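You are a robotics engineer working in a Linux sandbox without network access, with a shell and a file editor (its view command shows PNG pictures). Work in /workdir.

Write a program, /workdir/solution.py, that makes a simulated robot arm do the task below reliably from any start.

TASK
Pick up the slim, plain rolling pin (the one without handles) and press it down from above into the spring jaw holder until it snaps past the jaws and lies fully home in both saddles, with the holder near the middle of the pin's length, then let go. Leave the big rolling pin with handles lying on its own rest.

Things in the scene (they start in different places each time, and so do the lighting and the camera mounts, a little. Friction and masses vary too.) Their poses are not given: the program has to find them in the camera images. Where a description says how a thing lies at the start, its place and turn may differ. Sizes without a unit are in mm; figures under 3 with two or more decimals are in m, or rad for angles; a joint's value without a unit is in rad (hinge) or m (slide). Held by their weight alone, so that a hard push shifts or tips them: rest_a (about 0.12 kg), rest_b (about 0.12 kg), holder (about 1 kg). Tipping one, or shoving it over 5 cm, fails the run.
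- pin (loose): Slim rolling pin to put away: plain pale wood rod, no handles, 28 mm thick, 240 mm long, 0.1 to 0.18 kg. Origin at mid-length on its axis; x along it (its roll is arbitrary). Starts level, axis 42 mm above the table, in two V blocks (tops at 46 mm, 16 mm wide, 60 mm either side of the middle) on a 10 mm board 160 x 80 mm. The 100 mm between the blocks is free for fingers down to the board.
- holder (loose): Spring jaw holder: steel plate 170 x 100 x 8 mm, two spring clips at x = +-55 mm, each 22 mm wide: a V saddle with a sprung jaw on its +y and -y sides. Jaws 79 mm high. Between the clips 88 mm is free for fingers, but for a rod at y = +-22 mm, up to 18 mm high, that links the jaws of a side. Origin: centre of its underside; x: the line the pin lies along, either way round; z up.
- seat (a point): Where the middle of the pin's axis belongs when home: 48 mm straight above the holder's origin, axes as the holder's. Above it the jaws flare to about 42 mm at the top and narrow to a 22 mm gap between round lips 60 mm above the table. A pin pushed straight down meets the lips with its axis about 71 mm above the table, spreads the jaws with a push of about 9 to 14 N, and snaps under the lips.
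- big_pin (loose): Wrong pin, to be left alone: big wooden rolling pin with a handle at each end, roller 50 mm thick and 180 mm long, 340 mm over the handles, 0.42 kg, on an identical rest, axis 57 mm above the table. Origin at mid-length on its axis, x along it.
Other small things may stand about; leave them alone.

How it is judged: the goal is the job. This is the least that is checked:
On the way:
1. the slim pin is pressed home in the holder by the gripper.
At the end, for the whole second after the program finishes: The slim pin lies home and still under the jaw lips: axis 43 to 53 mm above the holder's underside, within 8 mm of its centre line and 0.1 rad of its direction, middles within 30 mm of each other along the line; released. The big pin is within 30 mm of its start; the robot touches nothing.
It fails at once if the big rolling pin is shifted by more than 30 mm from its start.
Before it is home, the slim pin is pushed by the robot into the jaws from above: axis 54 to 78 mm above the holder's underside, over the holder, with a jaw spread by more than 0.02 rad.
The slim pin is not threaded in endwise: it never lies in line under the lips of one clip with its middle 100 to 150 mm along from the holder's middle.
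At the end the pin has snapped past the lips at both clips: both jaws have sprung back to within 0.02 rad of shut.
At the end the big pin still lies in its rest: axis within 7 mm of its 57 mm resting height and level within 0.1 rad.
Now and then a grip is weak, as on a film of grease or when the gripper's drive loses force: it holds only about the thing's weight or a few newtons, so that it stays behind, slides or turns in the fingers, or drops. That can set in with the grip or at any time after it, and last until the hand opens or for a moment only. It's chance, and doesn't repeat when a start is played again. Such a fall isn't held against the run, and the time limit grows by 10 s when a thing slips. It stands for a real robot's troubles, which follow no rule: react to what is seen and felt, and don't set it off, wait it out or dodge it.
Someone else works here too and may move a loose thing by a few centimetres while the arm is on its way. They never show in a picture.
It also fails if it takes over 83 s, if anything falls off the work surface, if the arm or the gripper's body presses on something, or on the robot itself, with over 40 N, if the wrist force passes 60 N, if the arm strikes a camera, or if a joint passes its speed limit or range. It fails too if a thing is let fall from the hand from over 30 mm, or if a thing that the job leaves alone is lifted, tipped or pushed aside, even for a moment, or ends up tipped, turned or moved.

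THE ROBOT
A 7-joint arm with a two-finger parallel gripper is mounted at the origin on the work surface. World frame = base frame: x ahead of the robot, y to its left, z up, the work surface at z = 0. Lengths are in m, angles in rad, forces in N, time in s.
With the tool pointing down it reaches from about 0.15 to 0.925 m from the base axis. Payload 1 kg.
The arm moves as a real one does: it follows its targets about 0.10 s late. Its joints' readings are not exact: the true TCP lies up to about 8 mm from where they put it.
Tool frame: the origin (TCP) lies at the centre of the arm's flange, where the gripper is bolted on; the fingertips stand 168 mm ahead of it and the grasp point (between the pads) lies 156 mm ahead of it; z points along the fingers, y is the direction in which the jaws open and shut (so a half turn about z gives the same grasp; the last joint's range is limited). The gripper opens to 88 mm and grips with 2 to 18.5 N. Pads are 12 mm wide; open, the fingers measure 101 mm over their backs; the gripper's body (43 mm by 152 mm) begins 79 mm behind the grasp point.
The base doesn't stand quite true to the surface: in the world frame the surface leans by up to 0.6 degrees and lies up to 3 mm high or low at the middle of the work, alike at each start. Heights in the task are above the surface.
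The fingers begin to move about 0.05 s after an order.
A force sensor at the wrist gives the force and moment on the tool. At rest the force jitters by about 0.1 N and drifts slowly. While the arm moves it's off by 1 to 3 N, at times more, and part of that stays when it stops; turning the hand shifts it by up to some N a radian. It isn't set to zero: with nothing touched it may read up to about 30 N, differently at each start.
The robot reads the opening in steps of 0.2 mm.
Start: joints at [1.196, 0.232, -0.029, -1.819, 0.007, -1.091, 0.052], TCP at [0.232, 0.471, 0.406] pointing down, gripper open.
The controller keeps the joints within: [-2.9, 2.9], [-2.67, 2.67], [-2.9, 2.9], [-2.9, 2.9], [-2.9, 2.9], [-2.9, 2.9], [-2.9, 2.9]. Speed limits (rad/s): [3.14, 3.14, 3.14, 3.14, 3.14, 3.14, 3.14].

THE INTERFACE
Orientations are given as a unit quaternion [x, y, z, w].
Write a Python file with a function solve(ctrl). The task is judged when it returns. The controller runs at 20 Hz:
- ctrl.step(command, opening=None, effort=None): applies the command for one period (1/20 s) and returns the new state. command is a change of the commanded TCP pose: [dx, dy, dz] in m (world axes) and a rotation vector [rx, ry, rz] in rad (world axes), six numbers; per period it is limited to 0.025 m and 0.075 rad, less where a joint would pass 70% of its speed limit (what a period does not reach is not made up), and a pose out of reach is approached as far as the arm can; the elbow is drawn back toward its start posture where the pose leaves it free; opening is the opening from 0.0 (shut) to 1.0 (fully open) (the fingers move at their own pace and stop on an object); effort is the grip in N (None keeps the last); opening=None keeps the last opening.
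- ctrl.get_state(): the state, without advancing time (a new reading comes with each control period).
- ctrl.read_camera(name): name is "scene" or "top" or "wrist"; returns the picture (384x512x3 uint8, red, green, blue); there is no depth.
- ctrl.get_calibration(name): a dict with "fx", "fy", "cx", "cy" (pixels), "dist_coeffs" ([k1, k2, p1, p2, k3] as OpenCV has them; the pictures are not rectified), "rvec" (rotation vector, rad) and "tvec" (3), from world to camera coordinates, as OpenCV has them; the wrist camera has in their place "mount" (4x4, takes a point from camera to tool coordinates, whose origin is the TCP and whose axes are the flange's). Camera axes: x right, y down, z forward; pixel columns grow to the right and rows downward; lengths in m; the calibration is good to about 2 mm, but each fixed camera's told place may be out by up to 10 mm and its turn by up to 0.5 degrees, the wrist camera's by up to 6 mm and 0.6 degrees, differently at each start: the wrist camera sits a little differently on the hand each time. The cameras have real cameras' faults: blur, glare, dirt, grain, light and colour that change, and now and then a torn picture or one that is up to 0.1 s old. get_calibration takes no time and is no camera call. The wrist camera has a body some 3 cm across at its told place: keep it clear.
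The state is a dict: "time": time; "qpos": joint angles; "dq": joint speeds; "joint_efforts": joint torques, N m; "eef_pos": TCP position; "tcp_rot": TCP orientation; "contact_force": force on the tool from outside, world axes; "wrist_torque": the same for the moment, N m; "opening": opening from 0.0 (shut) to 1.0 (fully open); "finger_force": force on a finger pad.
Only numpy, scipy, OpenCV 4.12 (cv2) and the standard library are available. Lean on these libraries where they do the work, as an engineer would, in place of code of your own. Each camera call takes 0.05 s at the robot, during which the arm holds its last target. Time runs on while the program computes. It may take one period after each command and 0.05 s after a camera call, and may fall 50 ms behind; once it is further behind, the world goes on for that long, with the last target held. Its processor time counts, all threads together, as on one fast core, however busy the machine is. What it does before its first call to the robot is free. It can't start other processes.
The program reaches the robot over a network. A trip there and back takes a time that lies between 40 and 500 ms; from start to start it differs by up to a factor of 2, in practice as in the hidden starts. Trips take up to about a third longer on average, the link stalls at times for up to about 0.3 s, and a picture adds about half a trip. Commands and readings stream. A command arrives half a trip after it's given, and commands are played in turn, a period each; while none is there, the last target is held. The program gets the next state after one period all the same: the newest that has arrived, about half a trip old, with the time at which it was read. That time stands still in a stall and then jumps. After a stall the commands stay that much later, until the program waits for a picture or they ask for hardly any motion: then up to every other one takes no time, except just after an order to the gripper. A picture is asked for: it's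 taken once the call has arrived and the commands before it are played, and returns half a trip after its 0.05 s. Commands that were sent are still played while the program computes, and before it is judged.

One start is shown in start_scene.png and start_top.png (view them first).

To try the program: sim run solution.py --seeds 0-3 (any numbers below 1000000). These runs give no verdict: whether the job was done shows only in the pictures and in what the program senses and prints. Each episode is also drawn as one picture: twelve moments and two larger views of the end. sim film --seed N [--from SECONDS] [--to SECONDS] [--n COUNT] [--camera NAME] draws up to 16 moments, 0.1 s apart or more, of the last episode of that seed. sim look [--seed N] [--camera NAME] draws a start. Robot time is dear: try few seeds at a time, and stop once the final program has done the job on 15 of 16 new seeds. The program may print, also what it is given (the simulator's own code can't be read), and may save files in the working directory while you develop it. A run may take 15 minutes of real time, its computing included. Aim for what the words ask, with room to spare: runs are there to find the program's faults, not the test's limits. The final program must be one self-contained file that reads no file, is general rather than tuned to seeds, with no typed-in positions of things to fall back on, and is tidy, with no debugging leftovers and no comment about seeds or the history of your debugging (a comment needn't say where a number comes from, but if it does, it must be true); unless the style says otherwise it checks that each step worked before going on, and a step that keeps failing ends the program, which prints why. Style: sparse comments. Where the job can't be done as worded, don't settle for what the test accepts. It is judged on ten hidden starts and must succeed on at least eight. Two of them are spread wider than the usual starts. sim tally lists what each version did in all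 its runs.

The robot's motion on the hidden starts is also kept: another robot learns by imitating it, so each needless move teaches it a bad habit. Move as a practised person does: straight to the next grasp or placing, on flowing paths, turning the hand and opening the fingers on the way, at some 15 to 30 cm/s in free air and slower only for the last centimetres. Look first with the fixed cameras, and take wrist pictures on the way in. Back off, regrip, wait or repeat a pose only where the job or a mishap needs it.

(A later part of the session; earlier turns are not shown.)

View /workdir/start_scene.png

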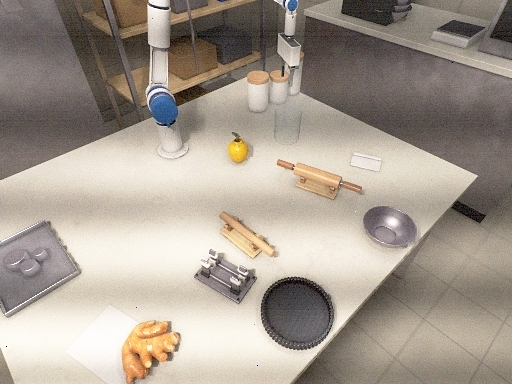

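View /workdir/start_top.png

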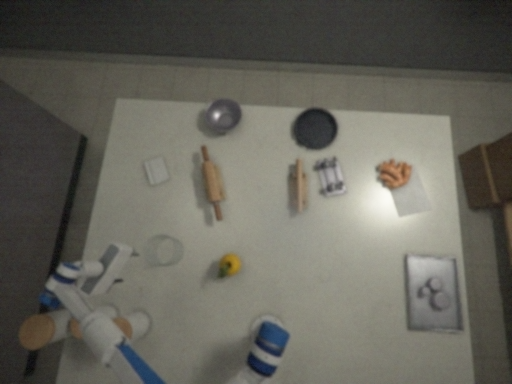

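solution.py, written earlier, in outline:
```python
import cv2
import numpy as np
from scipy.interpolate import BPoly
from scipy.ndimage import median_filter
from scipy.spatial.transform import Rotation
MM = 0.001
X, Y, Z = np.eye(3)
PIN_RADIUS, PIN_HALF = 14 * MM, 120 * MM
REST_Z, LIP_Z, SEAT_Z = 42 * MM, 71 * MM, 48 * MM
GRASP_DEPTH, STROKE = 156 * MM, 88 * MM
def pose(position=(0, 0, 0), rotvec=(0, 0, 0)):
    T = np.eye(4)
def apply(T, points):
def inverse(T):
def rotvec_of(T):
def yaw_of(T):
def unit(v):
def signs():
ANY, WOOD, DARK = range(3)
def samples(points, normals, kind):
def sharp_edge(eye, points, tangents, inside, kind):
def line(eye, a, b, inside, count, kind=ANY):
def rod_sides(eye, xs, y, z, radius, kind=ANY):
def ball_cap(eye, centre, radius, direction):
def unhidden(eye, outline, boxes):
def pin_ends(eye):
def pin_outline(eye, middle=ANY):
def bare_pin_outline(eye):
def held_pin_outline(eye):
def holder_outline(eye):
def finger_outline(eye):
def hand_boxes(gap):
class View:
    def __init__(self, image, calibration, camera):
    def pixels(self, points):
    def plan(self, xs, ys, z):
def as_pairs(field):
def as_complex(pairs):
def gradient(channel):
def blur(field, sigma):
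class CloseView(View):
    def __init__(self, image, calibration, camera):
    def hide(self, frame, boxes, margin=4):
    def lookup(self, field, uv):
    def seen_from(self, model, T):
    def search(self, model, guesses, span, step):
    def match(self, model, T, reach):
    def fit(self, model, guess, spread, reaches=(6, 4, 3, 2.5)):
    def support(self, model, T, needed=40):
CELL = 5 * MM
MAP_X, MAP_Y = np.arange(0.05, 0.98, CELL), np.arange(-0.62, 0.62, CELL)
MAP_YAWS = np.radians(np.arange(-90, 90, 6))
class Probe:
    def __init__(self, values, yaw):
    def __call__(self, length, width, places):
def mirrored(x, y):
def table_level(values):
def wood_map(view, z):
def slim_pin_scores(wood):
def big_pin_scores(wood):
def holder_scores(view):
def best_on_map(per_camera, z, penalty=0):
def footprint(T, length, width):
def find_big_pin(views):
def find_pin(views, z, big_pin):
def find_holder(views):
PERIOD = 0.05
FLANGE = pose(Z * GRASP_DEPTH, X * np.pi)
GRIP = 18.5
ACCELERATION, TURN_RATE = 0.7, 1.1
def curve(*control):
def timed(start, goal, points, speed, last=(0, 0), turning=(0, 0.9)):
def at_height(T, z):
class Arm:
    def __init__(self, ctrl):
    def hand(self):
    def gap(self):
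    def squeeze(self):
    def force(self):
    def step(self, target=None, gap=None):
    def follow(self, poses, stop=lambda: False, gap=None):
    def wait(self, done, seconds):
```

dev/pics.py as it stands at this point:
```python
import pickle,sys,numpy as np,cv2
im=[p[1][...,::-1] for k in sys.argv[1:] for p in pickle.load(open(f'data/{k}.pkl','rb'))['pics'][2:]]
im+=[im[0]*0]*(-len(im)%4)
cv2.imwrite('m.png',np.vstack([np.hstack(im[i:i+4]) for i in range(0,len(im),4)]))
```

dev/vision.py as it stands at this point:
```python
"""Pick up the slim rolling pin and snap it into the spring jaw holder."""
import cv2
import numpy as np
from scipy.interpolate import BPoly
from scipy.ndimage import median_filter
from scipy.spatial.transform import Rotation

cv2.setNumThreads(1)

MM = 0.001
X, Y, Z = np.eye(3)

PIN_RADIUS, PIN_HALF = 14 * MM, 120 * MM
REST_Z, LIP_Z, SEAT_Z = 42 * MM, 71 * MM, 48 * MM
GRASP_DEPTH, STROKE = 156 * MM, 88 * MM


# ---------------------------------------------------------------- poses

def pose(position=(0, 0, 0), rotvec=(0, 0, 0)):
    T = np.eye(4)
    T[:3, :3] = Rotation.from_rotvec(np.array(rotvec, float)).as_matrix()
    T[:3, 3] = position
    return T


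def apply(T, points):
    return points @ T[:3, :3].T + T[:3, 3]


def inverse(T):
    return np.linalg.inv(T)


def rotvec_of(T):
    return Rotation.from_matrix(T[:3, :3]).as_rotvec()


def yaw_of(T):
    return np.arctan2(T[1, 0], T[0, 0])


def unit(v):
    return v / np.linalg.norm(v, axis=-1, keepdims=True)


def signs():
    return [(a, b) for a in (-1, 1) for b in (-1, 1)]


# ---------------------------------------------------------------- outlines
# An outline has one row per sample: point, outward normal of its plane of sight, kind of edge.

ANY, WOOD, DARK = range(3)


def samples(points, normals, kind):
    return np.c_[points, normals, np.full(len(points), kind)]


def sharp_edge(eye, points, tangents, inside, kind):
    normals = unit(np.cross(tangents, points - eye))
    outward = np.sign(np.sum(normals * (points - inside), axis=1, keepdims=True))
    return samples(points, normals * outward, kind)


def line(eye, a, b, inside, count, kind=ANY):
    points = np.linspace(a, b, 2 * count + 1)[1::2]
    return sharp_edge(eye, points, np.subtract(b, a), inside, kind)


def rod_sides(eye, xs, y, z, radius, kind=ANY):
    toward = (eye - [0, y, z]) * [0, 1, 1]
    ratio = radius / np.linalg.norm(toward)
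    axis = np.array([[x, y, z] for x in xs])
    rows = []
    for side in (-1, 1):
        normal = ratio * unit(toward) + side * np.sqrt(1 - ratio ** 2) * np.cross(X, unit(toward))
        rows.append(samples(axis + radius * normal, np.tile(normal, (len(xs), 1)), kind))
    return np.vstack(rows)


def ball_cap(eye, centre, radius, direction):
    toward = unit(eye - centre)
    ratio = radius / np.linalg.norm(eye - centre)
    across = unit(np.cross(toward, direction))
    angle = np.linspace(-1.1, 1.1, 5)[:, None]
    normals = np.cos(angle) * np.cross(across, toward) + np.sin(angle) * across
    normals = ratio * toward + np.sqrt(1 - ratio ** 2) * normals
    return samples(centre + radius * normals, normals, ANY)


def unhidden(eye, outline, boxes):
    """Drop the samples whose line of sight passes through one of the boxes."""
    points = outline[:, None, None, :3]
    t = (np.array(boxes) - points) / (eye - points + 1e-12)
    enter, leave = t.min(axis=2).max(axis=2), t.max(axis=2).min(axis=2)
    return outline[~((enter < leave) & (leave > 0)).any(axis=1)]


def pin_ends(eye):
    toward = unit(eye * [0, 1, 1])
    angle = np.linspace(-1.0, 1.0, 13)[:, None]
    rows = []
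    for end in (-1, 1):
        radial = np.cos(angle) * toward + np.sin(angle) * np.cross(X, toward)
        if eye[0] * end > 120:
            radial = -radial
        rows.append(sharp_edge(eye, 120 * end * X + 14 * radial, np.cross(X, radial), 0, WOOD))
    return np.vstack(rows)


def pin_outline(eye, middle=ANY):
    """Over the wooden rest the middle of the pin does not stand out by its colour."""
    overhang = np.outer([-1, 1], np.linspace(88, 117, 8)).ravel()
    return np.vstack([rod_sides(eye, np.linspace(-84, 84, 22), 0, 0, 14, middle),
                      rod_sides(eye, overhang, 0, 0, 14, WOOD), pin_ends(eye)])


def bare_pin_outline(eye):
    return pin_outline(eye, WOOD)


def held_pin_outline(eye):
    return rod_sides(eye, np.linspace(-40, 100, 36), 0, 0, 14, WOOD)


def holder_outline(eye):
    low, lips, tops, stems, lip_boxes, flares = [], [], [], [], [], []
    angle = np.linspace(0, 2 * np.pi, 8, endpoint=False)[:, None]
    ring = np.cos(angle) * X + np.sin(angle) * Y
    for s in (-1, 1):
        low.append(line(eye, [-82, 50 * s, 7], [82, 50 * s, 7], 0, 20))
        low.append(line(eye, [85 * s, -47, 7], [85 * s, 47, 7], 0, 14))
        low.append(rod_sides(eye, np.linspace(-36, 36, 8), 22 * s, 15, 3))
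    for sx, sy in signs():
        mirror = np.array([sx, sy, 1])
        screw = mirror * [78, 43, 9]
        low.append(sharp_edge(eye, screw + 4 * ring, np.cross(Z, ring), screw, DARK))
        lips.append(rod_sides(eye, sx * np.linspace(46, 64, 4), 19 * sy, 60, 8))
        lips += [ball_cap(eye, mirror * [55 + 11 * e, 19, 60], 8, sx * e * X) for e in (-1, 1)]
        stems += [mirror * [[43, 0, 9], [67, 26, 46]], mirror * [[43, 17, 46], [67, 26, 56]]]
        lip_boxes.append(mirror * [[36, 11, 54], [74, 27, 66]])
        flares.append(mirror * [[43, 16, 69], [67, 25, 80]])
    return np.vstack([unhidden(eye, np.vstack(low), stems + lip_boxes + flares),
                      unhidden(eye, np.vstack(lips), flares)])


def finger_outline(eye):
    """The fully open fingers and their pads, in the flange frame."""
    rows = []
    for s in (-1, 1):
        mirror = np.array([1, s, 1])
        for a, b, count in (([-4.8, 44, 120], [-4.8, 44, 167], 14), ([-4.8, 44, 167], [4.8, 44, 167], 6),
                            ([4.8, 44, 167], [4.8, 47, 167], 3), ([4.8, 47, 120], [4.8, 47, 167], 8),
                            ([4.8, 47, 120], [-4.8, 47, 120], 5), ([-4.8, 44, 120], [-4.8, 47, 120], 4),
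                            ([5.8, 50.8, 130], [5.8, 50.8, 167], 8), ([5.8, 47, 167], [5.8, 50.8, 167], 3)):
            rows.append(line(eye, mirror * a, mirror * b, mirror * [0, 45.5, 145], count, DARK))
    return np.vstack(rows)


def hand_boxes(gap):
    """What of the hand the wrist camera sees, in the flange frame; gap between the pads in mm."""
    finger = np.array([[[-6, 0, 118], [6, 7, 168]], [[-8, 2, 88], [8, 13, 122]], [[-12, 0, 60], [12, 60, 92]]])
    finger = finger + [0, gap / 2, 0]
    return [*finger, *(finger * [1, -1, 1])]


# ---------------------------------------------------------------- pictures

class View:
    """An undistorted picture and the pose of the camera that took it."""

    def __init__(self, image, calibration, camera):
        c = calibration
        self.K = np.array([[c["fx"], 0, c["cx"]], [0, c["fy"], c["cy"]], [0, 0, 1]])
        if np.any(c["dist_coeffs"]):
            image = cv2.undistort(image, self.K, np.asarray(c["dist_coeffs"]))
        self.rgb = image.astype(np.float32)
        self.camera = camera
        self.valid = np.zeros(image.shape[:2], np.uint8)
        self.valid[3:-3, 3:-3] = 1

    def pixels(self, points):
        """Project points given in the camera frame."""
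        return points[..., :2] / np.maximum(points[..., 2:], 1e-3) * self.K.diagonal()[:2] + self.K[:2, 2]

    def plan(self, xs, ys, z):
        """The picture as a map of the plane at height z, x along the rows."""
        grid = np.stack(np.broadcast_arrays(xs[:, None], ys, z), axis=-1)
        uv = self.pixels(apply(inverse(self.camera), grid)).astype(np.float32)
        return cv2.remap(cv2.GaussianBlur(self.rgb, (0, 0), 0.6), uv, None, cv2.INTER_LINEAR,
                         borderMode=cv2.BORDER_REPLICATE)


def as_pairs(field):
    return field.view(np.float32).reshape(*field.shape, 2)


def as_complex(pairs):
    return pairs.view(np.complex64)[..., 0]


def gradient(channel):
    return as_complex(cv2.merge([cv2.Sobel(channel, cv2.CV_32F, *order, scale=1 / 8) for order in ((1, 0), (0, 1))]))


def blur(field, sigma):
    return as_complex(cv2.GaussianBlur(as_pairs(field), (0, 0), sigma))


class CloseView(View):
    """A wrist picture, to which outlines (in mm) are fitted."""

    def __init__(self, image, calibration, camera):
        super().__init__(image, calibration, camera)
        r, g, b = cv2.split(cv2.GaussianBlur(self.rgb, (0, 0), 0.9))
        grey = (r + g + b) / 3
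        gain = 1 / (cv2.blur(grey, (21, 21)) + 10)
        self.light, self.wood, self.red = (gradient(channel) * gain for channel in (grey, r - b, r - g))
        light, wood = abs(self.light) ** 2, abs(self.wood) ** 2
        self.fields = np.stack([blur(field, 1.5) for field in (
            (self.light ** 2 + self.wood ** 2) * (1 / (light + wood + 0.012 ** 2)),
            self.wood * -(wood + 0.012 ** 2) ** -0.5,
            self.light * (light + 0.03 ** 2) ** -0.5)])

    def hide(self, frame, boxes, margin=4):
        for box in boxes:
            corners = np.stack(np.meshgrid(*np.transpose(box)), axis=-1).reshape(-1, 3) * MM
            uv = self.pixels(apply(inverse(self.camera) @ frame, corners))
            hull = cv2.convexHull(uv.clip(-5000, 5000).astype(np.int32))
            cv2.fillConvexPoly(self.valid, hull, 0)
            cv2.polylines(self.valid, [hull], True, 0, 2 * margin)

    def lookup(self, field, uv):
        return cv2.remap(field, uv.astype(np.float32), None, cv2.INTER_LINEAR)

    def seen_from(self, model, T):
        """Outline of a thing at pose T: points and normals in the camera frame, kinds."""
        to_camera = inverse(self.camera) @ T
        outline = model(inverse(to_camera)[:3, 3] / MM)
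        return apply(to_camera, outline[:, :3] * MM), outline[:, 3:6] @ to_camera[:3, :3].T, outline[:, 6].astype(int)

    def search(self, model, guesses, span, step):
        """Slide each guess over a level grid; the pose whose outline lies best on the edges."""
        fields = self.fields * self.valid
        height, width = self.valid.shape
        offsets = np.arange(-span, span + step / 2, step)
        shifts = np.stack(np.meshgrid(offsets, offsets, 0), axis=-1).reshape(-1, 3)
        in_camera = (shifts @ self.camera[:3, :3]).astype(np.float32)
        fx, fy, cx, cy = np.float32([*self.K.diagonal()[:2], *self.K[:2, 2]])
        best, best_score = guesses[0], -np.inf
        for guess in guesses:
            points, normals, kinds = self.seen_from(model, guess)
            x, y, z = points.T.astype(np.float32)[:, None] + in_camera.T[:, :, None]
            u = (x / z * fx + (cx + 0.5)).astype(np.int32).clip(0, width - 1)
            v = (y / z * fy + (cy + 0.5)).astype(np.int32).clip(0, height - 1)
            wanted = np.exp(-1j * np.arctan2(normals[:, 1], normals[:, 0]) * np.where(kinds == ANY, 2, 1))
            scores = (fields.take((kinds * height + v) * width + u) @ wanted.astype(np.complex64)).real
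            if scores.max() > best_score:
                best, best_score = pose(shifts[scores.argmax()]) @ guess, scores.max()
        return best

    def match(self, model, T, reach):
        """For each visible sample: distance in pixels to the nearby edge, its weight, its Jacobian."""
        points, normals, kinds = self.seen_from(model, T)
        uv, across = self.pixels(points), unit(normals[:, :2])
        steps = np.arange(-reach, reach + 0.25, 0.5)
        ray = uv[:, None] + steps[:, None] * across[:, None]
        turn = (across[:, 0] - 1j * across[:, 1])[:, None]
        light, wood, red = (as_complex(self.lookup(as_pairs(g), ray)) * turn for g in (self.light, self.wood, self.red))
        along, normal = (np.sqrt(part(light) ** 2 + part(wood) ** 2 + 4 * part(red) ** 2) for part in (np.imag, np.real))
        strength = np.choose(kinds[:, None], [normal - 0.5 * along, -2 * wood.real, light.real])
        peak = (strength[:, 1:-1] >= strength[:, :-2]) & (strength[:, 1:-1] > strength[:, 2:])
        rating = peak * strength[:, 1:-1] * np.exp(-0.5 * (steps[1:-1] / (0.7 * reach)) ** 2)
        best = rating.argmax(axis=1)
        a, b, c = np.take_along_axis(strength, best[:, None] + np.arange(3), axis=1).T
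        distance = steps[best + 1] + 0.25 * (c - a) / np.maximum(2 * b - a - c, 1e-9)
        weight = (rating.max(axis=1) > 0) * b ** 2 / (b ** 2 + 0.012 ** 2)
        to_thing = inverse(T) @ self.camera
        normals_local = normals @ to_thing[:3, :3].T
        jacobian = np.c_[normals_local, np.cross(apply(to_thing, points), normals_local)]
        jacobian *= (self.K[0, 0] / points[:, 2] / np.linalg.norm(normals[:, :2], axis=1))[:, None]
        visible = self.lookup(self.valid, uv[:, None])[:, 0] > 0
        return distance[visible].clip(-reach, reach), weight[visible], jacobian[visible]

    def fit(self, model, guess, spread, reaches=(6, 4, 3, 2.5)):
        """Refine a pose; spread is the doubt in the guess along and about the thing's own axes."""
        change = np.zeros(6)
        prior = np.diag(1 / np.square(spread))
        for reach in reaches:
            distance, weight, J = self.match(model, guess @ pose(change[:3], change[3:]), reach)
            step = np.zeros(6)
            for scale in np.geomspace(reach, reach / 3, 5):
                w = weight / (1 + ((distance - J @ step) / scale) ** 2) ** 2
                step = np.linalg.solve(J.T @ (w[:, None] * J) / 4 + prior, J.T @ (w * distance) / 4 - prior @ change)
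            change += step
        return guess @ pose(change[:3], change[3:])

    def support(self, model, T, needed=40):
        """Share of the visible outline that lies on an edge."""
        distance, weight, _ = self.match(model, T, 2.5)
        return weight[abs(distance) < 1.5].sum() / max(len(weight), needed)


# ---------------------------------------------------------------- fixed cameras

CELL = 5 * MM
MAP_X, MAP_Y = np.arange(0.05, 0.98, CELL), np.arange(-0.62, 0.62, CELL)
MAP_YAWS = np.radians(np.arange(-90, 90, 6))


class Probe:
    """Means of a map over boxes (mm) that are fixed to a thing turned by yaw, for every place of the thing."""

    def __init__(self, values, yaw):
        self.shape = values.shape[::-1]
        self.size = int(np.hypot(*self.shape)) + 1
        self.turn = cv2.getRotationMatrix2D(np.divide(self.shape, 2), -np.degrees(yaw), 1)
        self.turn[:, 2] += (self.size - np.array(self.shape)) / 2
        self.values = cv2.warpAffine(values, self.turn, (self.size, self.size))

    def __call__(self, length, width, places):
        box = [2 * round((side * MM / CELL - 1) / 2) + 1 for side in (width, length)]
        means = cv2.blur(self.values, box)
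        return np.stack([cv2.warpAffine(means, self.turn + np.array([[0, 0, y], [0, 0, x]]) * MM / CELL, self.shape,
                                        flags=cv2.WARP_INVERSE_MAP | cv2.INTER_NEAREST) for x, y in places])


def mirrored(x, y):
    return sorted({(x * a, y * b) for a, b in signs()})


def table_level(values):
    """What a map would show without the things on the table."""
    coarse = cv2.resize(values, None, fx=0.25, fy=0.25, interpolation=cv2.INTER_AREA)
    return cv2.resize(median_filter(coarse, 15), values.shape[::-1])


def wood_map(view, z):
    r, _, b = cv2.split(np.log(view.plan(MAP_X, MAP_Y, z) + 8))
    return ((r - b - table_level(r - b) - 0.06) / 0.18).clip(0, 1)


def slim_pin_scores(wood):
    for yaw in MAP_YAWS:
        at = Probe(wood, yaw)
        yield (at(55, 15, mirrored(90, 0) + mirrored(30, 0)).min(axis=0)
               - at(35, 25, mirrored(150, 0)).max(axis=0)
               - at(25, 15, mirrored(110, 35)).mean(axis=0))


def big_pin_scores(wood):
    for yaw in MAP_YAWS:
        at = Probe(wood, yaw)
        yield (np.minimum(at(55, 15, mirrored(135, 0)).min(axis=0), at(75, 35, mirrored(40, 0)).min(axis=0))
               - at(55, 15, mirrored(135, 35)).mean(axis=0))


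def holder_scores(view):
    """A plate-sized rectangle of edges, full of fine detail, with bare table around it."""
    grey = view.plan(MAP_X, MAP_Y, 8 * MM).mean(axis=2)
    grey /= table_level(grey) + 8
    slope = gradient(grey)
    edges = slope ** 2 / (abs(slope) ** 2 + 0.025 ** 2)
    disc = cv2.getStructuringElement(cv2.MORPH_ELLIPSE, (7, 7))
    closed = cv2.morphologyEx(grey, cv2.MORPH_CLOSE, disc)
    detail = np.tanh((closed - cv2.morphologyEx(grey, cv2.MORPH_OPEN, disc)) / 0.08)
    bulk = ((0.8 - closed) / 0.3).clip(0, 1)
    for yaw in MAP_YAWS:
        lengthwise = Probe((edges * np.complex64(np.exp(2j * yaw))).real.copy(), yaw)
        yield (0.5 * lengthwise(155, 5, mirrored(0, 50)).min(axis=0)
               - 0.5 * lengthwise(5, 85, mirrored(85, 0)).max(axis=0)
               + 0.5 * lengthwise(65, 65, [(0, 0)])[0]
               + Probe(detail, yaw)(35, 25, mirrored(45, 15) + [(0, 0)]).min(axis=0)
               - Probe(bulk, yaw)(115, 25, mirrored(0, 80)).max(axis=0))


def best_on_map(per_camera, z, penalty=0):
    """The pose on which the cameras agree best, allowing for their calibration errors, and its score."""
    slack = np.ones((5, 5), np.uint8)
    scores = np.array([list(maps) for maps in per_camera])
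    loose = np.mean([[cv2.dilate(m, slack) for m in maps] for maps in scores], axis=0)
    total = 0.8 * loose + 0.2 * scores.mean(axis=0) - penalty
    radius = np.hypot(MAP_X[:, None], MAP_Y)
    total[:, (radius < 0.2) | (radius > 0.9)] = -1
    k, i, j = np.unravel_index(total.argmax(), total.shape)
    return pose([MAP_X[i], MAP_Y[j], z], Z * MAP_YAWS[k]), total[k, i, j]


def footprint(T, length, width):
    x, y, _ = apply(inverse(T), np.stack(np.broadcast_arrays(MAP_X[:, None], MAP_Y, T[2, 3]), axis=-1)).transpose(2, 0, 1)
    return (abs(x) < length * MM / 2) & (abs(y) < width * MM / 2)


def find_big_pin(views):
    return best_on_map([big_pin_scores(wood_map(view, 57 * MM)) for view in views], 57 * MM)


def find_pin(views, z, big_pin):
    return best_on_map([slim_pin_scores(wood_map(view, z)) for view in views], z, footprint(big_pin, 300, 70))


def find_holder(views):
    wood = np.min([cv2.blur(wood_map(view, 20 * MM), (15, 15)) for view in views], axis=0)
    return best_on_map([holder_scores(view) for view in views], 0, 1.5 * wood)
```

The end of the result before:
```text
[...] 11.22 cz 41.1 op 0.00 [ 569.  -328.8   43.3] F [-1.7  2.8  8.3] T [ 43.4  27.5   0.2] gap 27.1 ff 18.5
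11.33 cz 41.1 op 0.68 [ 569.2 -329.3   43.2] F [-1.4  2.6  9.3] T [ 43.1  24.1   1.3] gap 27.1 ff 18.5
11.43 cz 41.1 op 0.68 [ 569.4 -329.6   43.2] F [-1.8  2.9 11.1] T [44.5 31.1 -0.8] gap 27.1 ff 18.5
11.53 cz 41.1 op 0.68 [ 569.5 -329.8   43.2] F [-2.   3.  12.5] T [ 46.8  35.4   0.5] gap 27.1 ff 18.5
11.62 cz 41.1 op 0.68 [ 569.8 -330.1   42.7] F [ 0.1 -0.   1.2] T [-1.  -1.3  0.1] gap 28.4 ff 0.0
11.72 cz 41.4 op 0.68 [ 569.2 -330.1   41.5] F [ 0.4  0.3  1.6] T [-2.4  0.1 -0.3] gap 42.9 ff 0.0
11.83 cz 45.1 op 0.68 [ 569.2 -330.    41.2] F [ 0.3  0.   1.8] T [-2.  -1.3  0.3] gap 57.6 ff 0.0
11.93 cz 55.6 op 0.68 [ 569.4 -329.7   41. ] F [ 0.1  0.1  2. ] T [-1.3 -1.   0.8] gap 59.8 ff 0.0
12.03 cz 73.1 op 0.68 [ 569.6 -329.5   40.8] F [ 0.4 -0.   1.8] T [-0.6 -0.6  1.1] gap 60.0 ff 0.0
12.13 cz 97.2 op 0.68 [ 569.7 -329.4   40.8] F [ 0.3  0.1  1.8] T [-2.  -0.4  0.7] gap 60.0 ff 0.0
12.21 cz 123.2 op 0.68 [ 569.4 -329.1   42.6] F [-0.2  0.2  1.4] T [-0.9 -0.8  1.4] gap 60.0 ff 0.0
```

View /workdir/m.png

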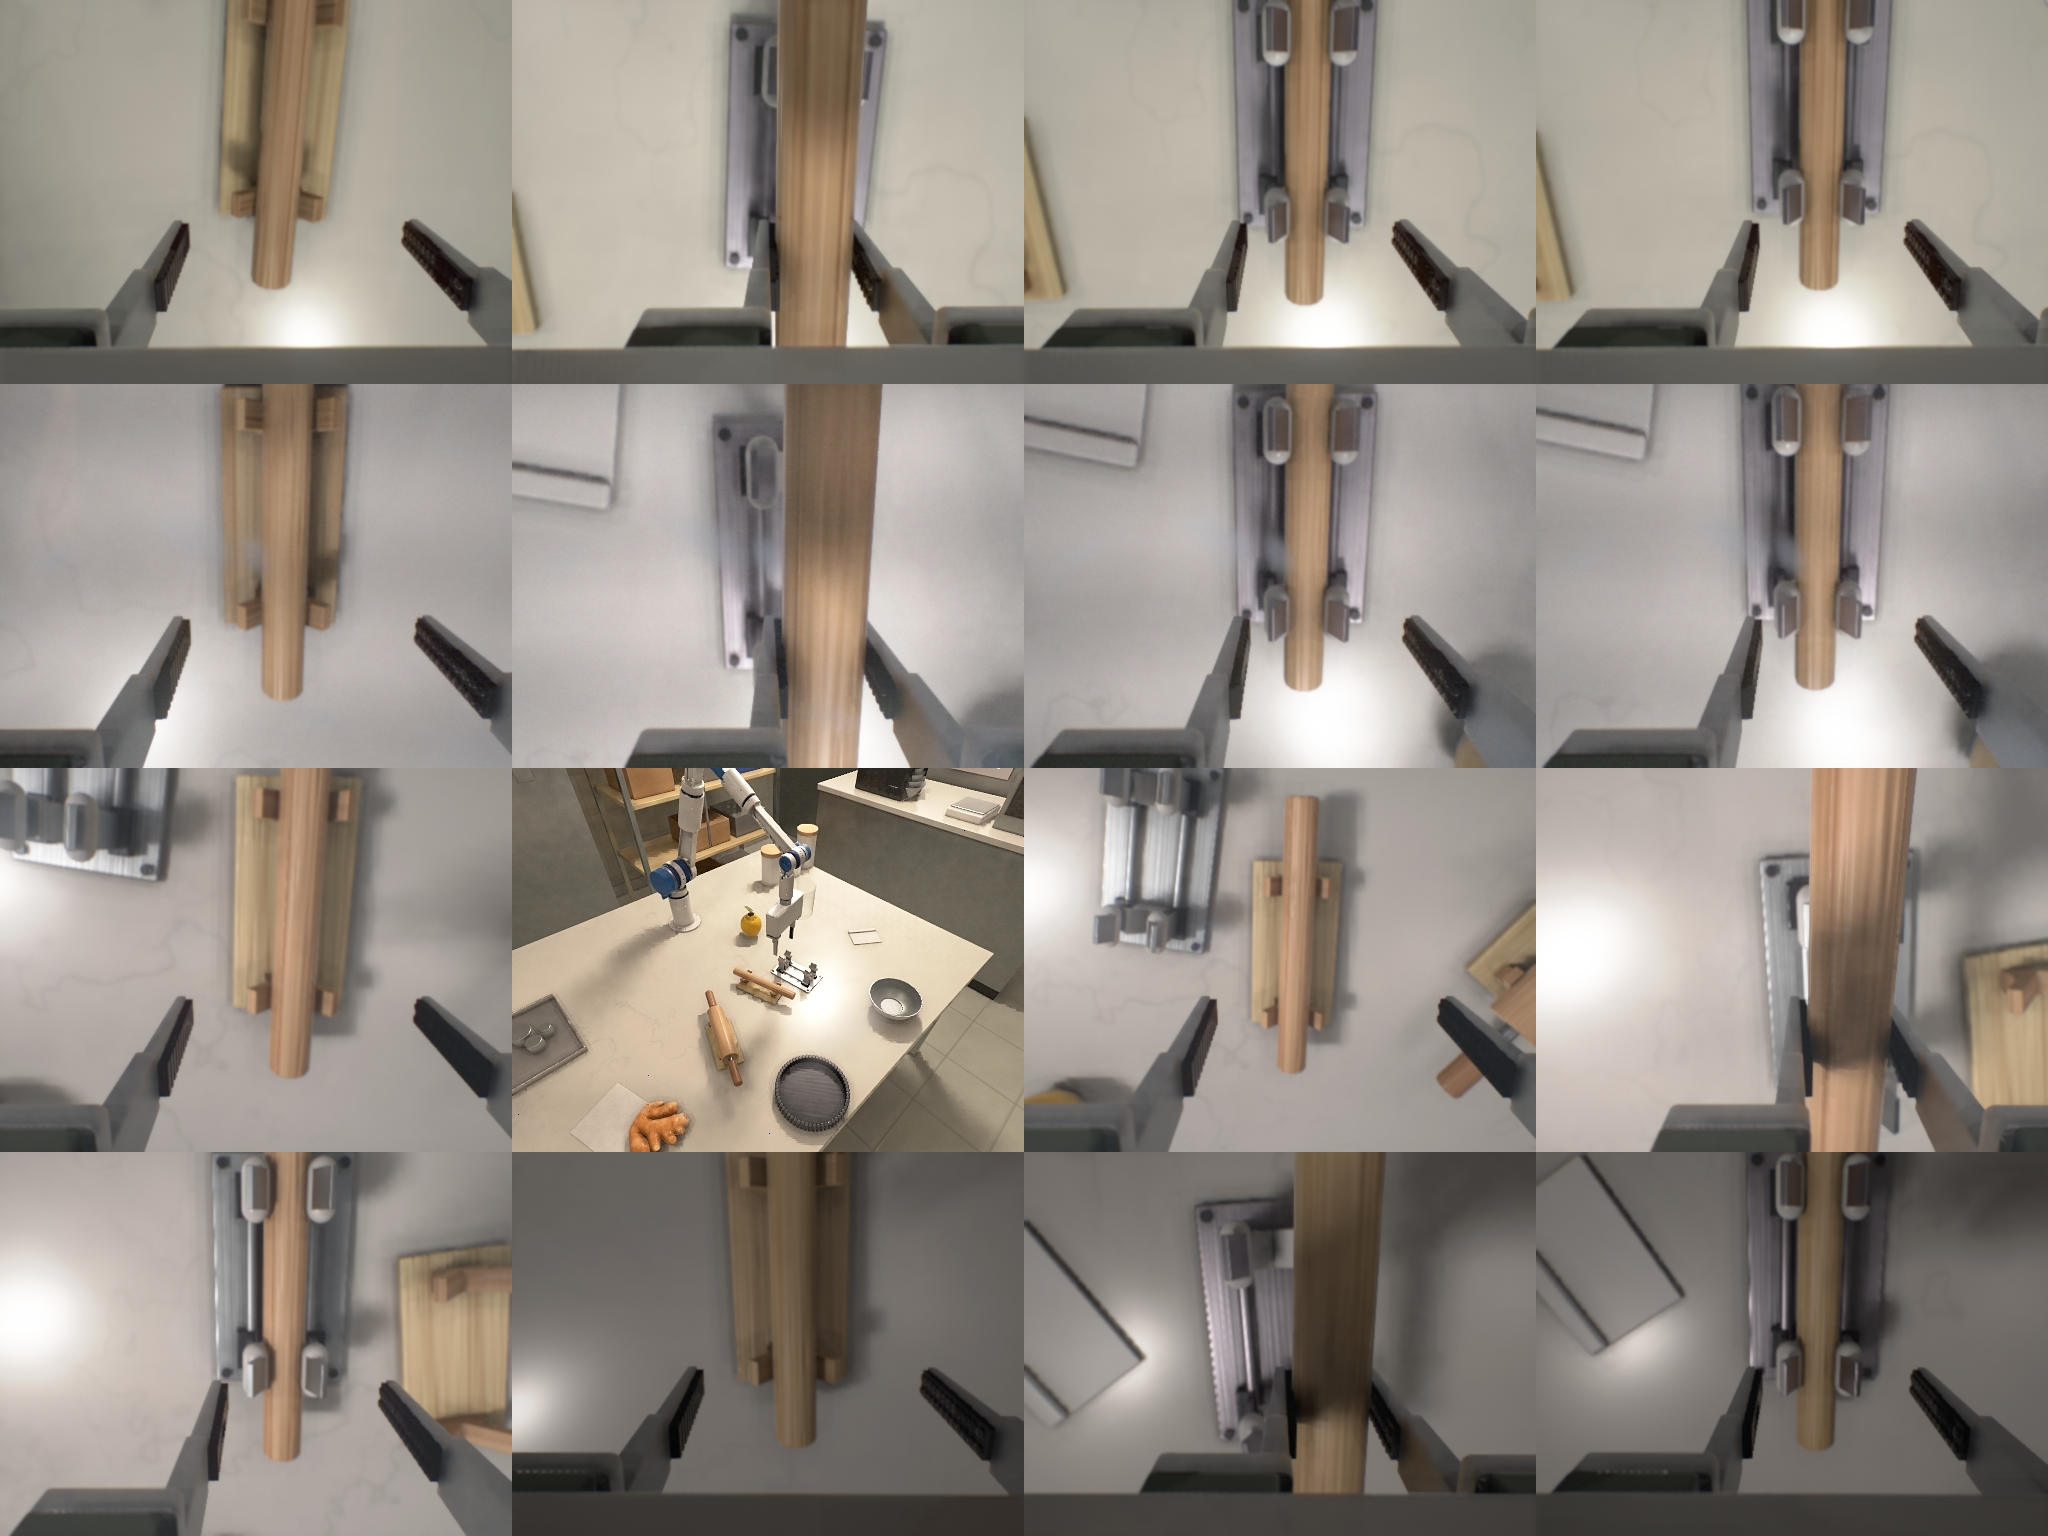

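```bash
cd /workdir; cat > dev/lib.py <<'E'
import sys,pickle,time,glob,os;sys.path.insert(0,'/workdir')
open('/workdir/solution.py','w').write(open('/workdir/dev/vision.py').read()+open('/workdir/dev/job.py').read())
from solution import *
import solution
np.set_printoptions(precision=1,suppress=True,linewidth=220)
def draw(v,items,k=2):
    o=cv2.resize(v.rgb[...,::-1]*(0.7+0.3*v.valid[...,None])*min(2,170/v.rgb.mean()),None,fx=k,fy=k,interpolation=cv2.INTER_CUBIC).clip(0,255).astype(np.uint8)
    for m,T in items:
        p,n,kk=v.seen_from(m,T)
        for u,c in zip(v.pixels(p),kk): cv2.circle(o,tuple(int(round(a)) for a in (u+.5)*k-.5),1,[(0,0,255),(255,0,0),(0,255,0)][c],-1)
    return o
class Fake:
    def __init__(s,k): s.d=pickle.load(open(f'/workdir/data/{k}.pkl','rb'));s.i=0
    def get_calibration(s,n): return s.d['cal'][n]
    def get_state(s): return s.d['pics'][s.i][2]
    def step(s,*a): return s.get_state()
    def read_camera(s,n):
        if n!='wrist': return [p[1] for p in s.d['pics'] if p[0]==n][0]
        return s.d['pics'][s.i][1]
def views(k):
    f=Fake(k);j=Job(f);j.survey();out=[]
    for i,p in enumerate(f.d['pics']):
        if p[0]=='wrist':
            f.i=i;v=j.wrist_view();v.hand=j.arm.hand();v.gap=j.arm.gap();out.append(v)
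    return j,out
E
cat > dev/t1.py <<'E'
from lib import *
import re
out=[]
for k in ('r4','r5','r6','r7','r8','r9'):
    j,V=views(k)
    v=[v for v in V if v.gap<.03][0]
    pin=v.fit(held_pin_outline,v.search(held_pin_outline,variants(v.hand,heights=around(.012,.004)),.002,.001),[FIXED,.003,.01,FIXED,FIXED,.02])
    d,w,_=v.match(held_pin_outline,pin,3)
    j.see_holder(v,pin,around(.3,.05),.051);H=j.holder
    print(k,(inverse(v.hand)@pin)[:3,3]*1e3,H[:3,3]*1e3)
    out.append(draw(v,[(holder_outline,H)],3)[:900,500:1180])
    v=V[0];g=v.search(pin_outline,variants(j.rest,around(.28,.04)),.054,.003);p=v.fit(pin_outline,g,[.01,.01,.005,FIXED,FIXED,.1])
    for kind in (ANY,WOOD):
      r=[]
      for x in range(-115,60,15):
        d,w,_=v.match(lambda e:rod_sides(e,np.linspace(x-3,x+3,4),0,0,14,kind),p,3);r.append(d.mean()*2)
      print('   ',kind,p[2,3].round(4),np.array(r))
cv2.imwrite('m.png',np.vstack([np.hstack(out[:3]),np.hstack(out[3:])]))
for k,t,h in (('r2',9.4,(.625,-.225)),('r3',3.5,(.405,.075)),('r8',13.6,(.55,-.17)),('r9',5.9,(.575,.14))):
    L=[s for _,_,s in pickle.load(open(f'data/{k}.pkl','rb'))['log']];s=min(L,key=lambda s:abs(s['time']-t));p=s['eef_pos']-[*h,.156];print(k,p*1e3,np.linalg.norm(p))
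E
python3 dev/t1.py
```

View /workdir/m.png

```text
r4 [2.2 0.1 4.5] [ 568.2 -328.6   -1.2]
    0 0.0364 [-0.9 -0.9 -0.8 -2.3 -1.7 -1.  -3.5 -1.6 -2.2 -2.  -0.8  1.5]
    1 0.0364 [-2.2 -1.9 -1.5 -3.1 -2.  -0.5 -2.5 -4.3 -4.7 -4.8 -3.  -4.1]
r5 [-0.8 -0.1  3.9] [497.8 331.8   0.4]
    0 0.0386 [-0.8 -0.9 -0.7  0.2 -1.2 -3.2  0.1 -1.6 -0.1 -0.   0.4  0.3]
    1 0.0386 [-1.6 -2.1 -1.1 -1.1 -4.  -1.5 -4.1 -3.  -0.6 -0.3 -1.8 -1.9]
r6 [ 1.1 -0.3  5.8] [477.2 314.    3.7]
    0 0.0362 [-0.6 -0.4 -0.8 -3.6  0.3  0.4 -1.2 -0.8 -1.1 -1.3 -1.4 -1.7]
    1 0.0362 [-2.1 -1.9 -1.8 -4.  -4.6 -2.7 -3.6 -2.7 -2.5 -2.8 -2.4 -1.4]
r7 [2.2 0.1 2.7] [591.4 324.2  -1. ]
    0 0.0378 [-0.7 -0.9 -1.2 -1.3 -3.8 -0.2 -2.1 -2.  -2.4 -4.1  0.  -1.4]
    1 0.0378 [-1.4 -1.6 -1.3 -0.8 -4.6 -5.  -5.1 -4.9 -4.7 -4.5 -1.8 -3.2]
r8 [-1.2  0.1  7.3] [ 544.4 -156.    -4.7]
    0 0.0387 [-1.4 -1.2 -1.2 -1.1 -0.5 -0.1  0.2 -0.1 -0.2 -0.2  0.1 -0.2]
    1 0.0387 [-2.  -2.1 -1.8 -1.3 -0.7 -3.3 -2.5 -4.3 -4.2 -3.7 -2.9 -1.9]
r9 [ 0.9  0.2 15.6] [552.6 126.5   6.3]
    0 0.0393 [-1.5 -1.7 -1.5 -0.   0.1 -0.1 -0.7 -0.8 -2.  -2.6 -1.6 -0.1]
    1 0.0393 [-2.9 -3.1 -1.9 -0.6 -3.1 -3.6 -3.7 -3.4 -3.2 -3.7 -2.6 -0.4]
r2 [-24.4 126.  167. ] 0.2106554606388719
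r3 [135.5 159.4 241.2] 0.31927103718365457
r8 [-38.2 132.9 151.1] 0.20487425497387507
r9 [ -61.8 -154.5  112.8] 0.20105485114708713
```

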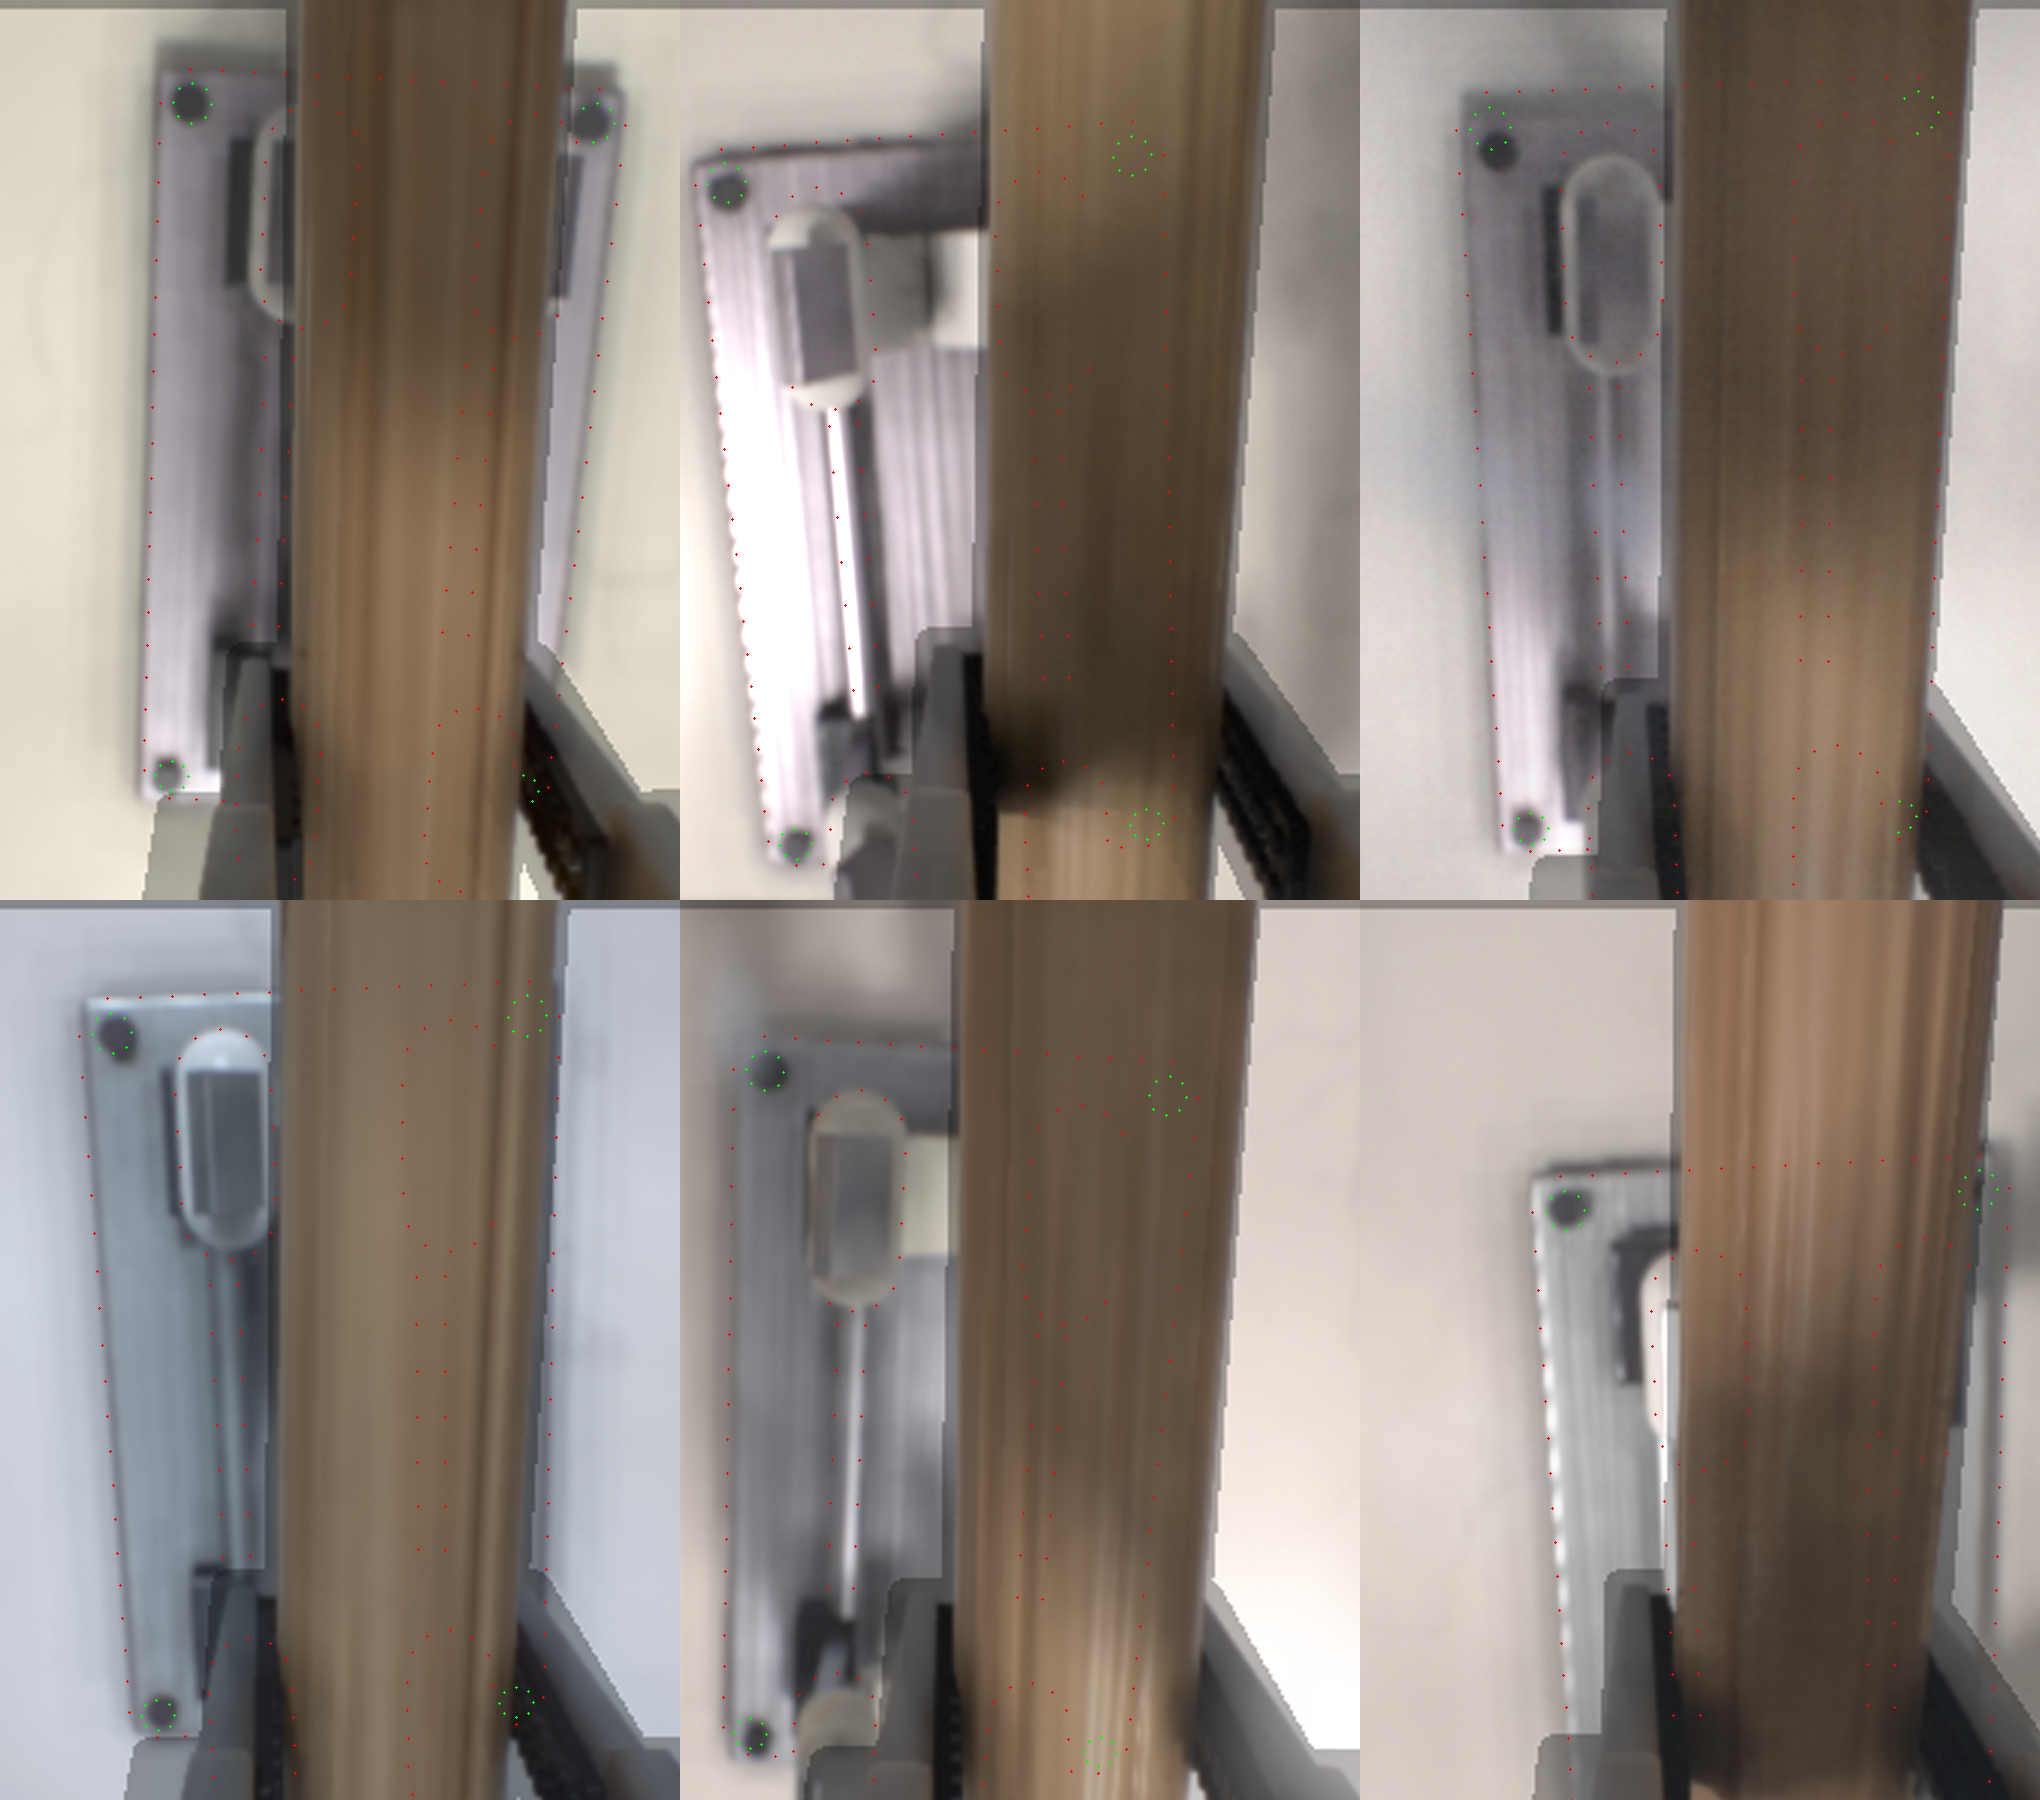

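```bash
cd /workdir; python3 - <<'E'
s=open('dev/vision.py').read()
s=s.replace('''        r, g, b = cv2.split(cv2.GaussianBlur(self.rgb, (0, 0), 0.9))
        grey = (r + g + b) / 3
        gain = 1 / (cv2.blur(grey, (21, 21)) + 10)
''','''        r, g, b = cv2.split(cv2.GaussianBlur(cv2.pow(self.rgb / 255, GAMMA), (0, 0), 0.9))
        grey = (r + g + b) / 3
        gain = 1 / (GAMMA * (cv2.blur(grey, (21, 21)) + 0.02))
''').replace("ANY, WOOD, DARK = range(3)","ANY, WOOD, DARK = range(3)\nGAMMA = 1\nMIX = 0")
s=s.replace("-2 * wood.real, light.real])","(-2 * wood.real, np.sqrt(normal * np.maximum(-2 * wood.real, 0)), normal * np.tanh(-wood.real / 0.01))[MIX], light.real])")
open('dev/vision.py','w').write(s)
E
cat > dev/t2.py <<'E'
from lib import *
for g in (1,2.2):
  solution.GAMMA=g
  A={k:views(k) for k in ('r2','r3','r4','r5','r6','r7','r8','r9')}
  for mix in (0,1,2):
    solution.MIX=mix;R=[]
    for k,(j,V) in A.items():
        v=[v for v in V if v.gap<.03][0]
        h=v.fit(held_pin_outline,v.search(held_pin_outline,variants(v.hand,heights=around(.012,.004)),.002,.001),[FIXED,.003,.03,FIXED,.3,.02])
        r=[(inverse(v.hand)@h)[2,3]*1e3,pitch_of(h)*100]
        v=V[0];q=v.search(pin_outline,variants(j.rest,around(.28,.04)),.054,.003)
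        p=v.fit(pin_outline,q,[.05,.05,.05,FIXED,FIXED,.1]);r+=[p[2,3]*1e3]
        p=v.fit(lambda e:pin_outline(e)[:-26],p,[FIXED,.05,.05,FIXED,FIXED,.1]);r+=[p[2,3]*1e3]
        v=V[-1];q=v.search(bare_pin_outline,variants(j.handy(j.holder)@pose(Z*.046),around(.28,.04)),.054,.003)
        p=v.fit(bare_pin_outline,q,[.05,.05,.05,FIXED,.3,.1]);r+=[p[2,3]*1e3,pitch_of(p)*100]
        R.append(r)
    print(g,mix);
    for n,c in zip('heldz heldp restz restz_w finz finp'.split(),np.array(R).T):print('   %-8s'%n,c)
E
python3 dev/t2.py
```

```text
1 0
   heldz    [-7.8  6.6  3.8  1.8  5.8  2.2  5.3 10.4]
   heldp    [ 3.1 -1.3 -1.8 -5.  -0.2 -1.1 -4.4 -8.5]
   restz    [36.5 36.7 26.1 35.  28.8 28.9 35.2 33.4]
   restz_w  [26.7 28.7 26.2 35.  29.  29.1 35.5 34.2]
   finz     [42.2 41.5 45.5 40.9 30.6 38.9 44.7 67. ]
   finp     [  6.6   2.3 -12.9 -12.7 -13.5  -5.6 -10.1 -39.8]
1 1
   heldz    [-7.9  7.8  4.7  3.1  4.6  2.8  5.6 10.9]
   heldp    [ 2.5 -0.9 -0.6 -3.3  0.2 -0.3 -5.3 -8.8]
   restz    [36.9 36.9 28.6 35.3 30.  30.  35.1 32. ]
   restz_w  [28.  29.  28.2 35.2 30.  29.9 35.2 32.3]
   finz     [41.2 41.3 46.8 44.1 41.  40.6 47.3 61. ]
   finp     [  2.3   3.   -9.6 -10.5  -9.6  -5.8 -10.1 -28. ]
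1 2
   heldz    [-8.1  8.7  5.2  3.9  5.1  3.1  5.9 11.1]
   heldp    [ 2.1 -0.5  1.6 -2.5  0.8  0.2 -5.9 -9. ]
   restz    [37.3 37.2 30.5 36.3 31.9 30.4 35.7 33.8]
   restz_w  [29.1 29.7 30.6 36.4 32.  30.7 35.7 33.9]
   finz     [42.  41.4 46.7 43.7 45.3 41.9 47.6 50.9]
   finp     [  1.3   3.2  -6.7  -7.7  -8.3  -5.9  -9.  -13.6]
2.2 0
   heldz    [ -8.4 -11.    3.6  -3.1   6.6  -8.4   6.7  11.9]
   heldp    [  3.1 -11.3  -3.6   2.    0.1   0.8  -3.   -7.8]
   restz    [36.9 36.9 22.7  5.1 27.6 34.8 36.4 34.7]
   restz_w  [-0.9 26.9 22.2  4.  27.6 34.9 36.4 34.7]
   finz     [ 2.9 39.1 37.4 30.7 25.5 34.4 32.6 33.7]
   finp     [  0.1   5.9  -9.8 -25.8 -17.4   1.4 -26.3 -34.3]
2.2 1
   heldz    [ -8.4 -11.2   4.8  -3.9   7.2  -8.8   6.7  11.7]
   heldp    [  2.9 -11.4  -1.3   1.3  -0.2   0.7  -3.9  -7.8]
   restz    [37.  37.1 27.5 35.7 30.3 35.6 36.  33.9]
   restz_w  [-1.  27.2 27.7 35.6 30.5 35.8 36.  33.9]
   finz     [41.1 40.  42.1 24.5 31.4 36.4 43.1 43.1]
   finp     [  1.5   5.   -3.2   3.7  -1.9   0.3  -0.8 -10.3]
2.2 2
   heldz    [ -8.4 -11.2   5.3  -4.8   6.   -9.    6.7  11.5]
   heldp    [  2.7 -11.2  -0.2   0.2   1.2   0.7  -4.4  -8.6]
   restz    [37.4 37.5 28.2 36.4 31.8 36.3 35.8 34.1]
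   restz_w  [-1.7 27.7 27.9 36.4 31.8 36.8 35.9 34. ]
   finz     [42.3 40.8 42.4 22.8 33.7 37.7 44.  45.3]
   finp     [ 0.9  4.3 -1.3  9.7  1.5 -0.1 -2.  -8.2]
```

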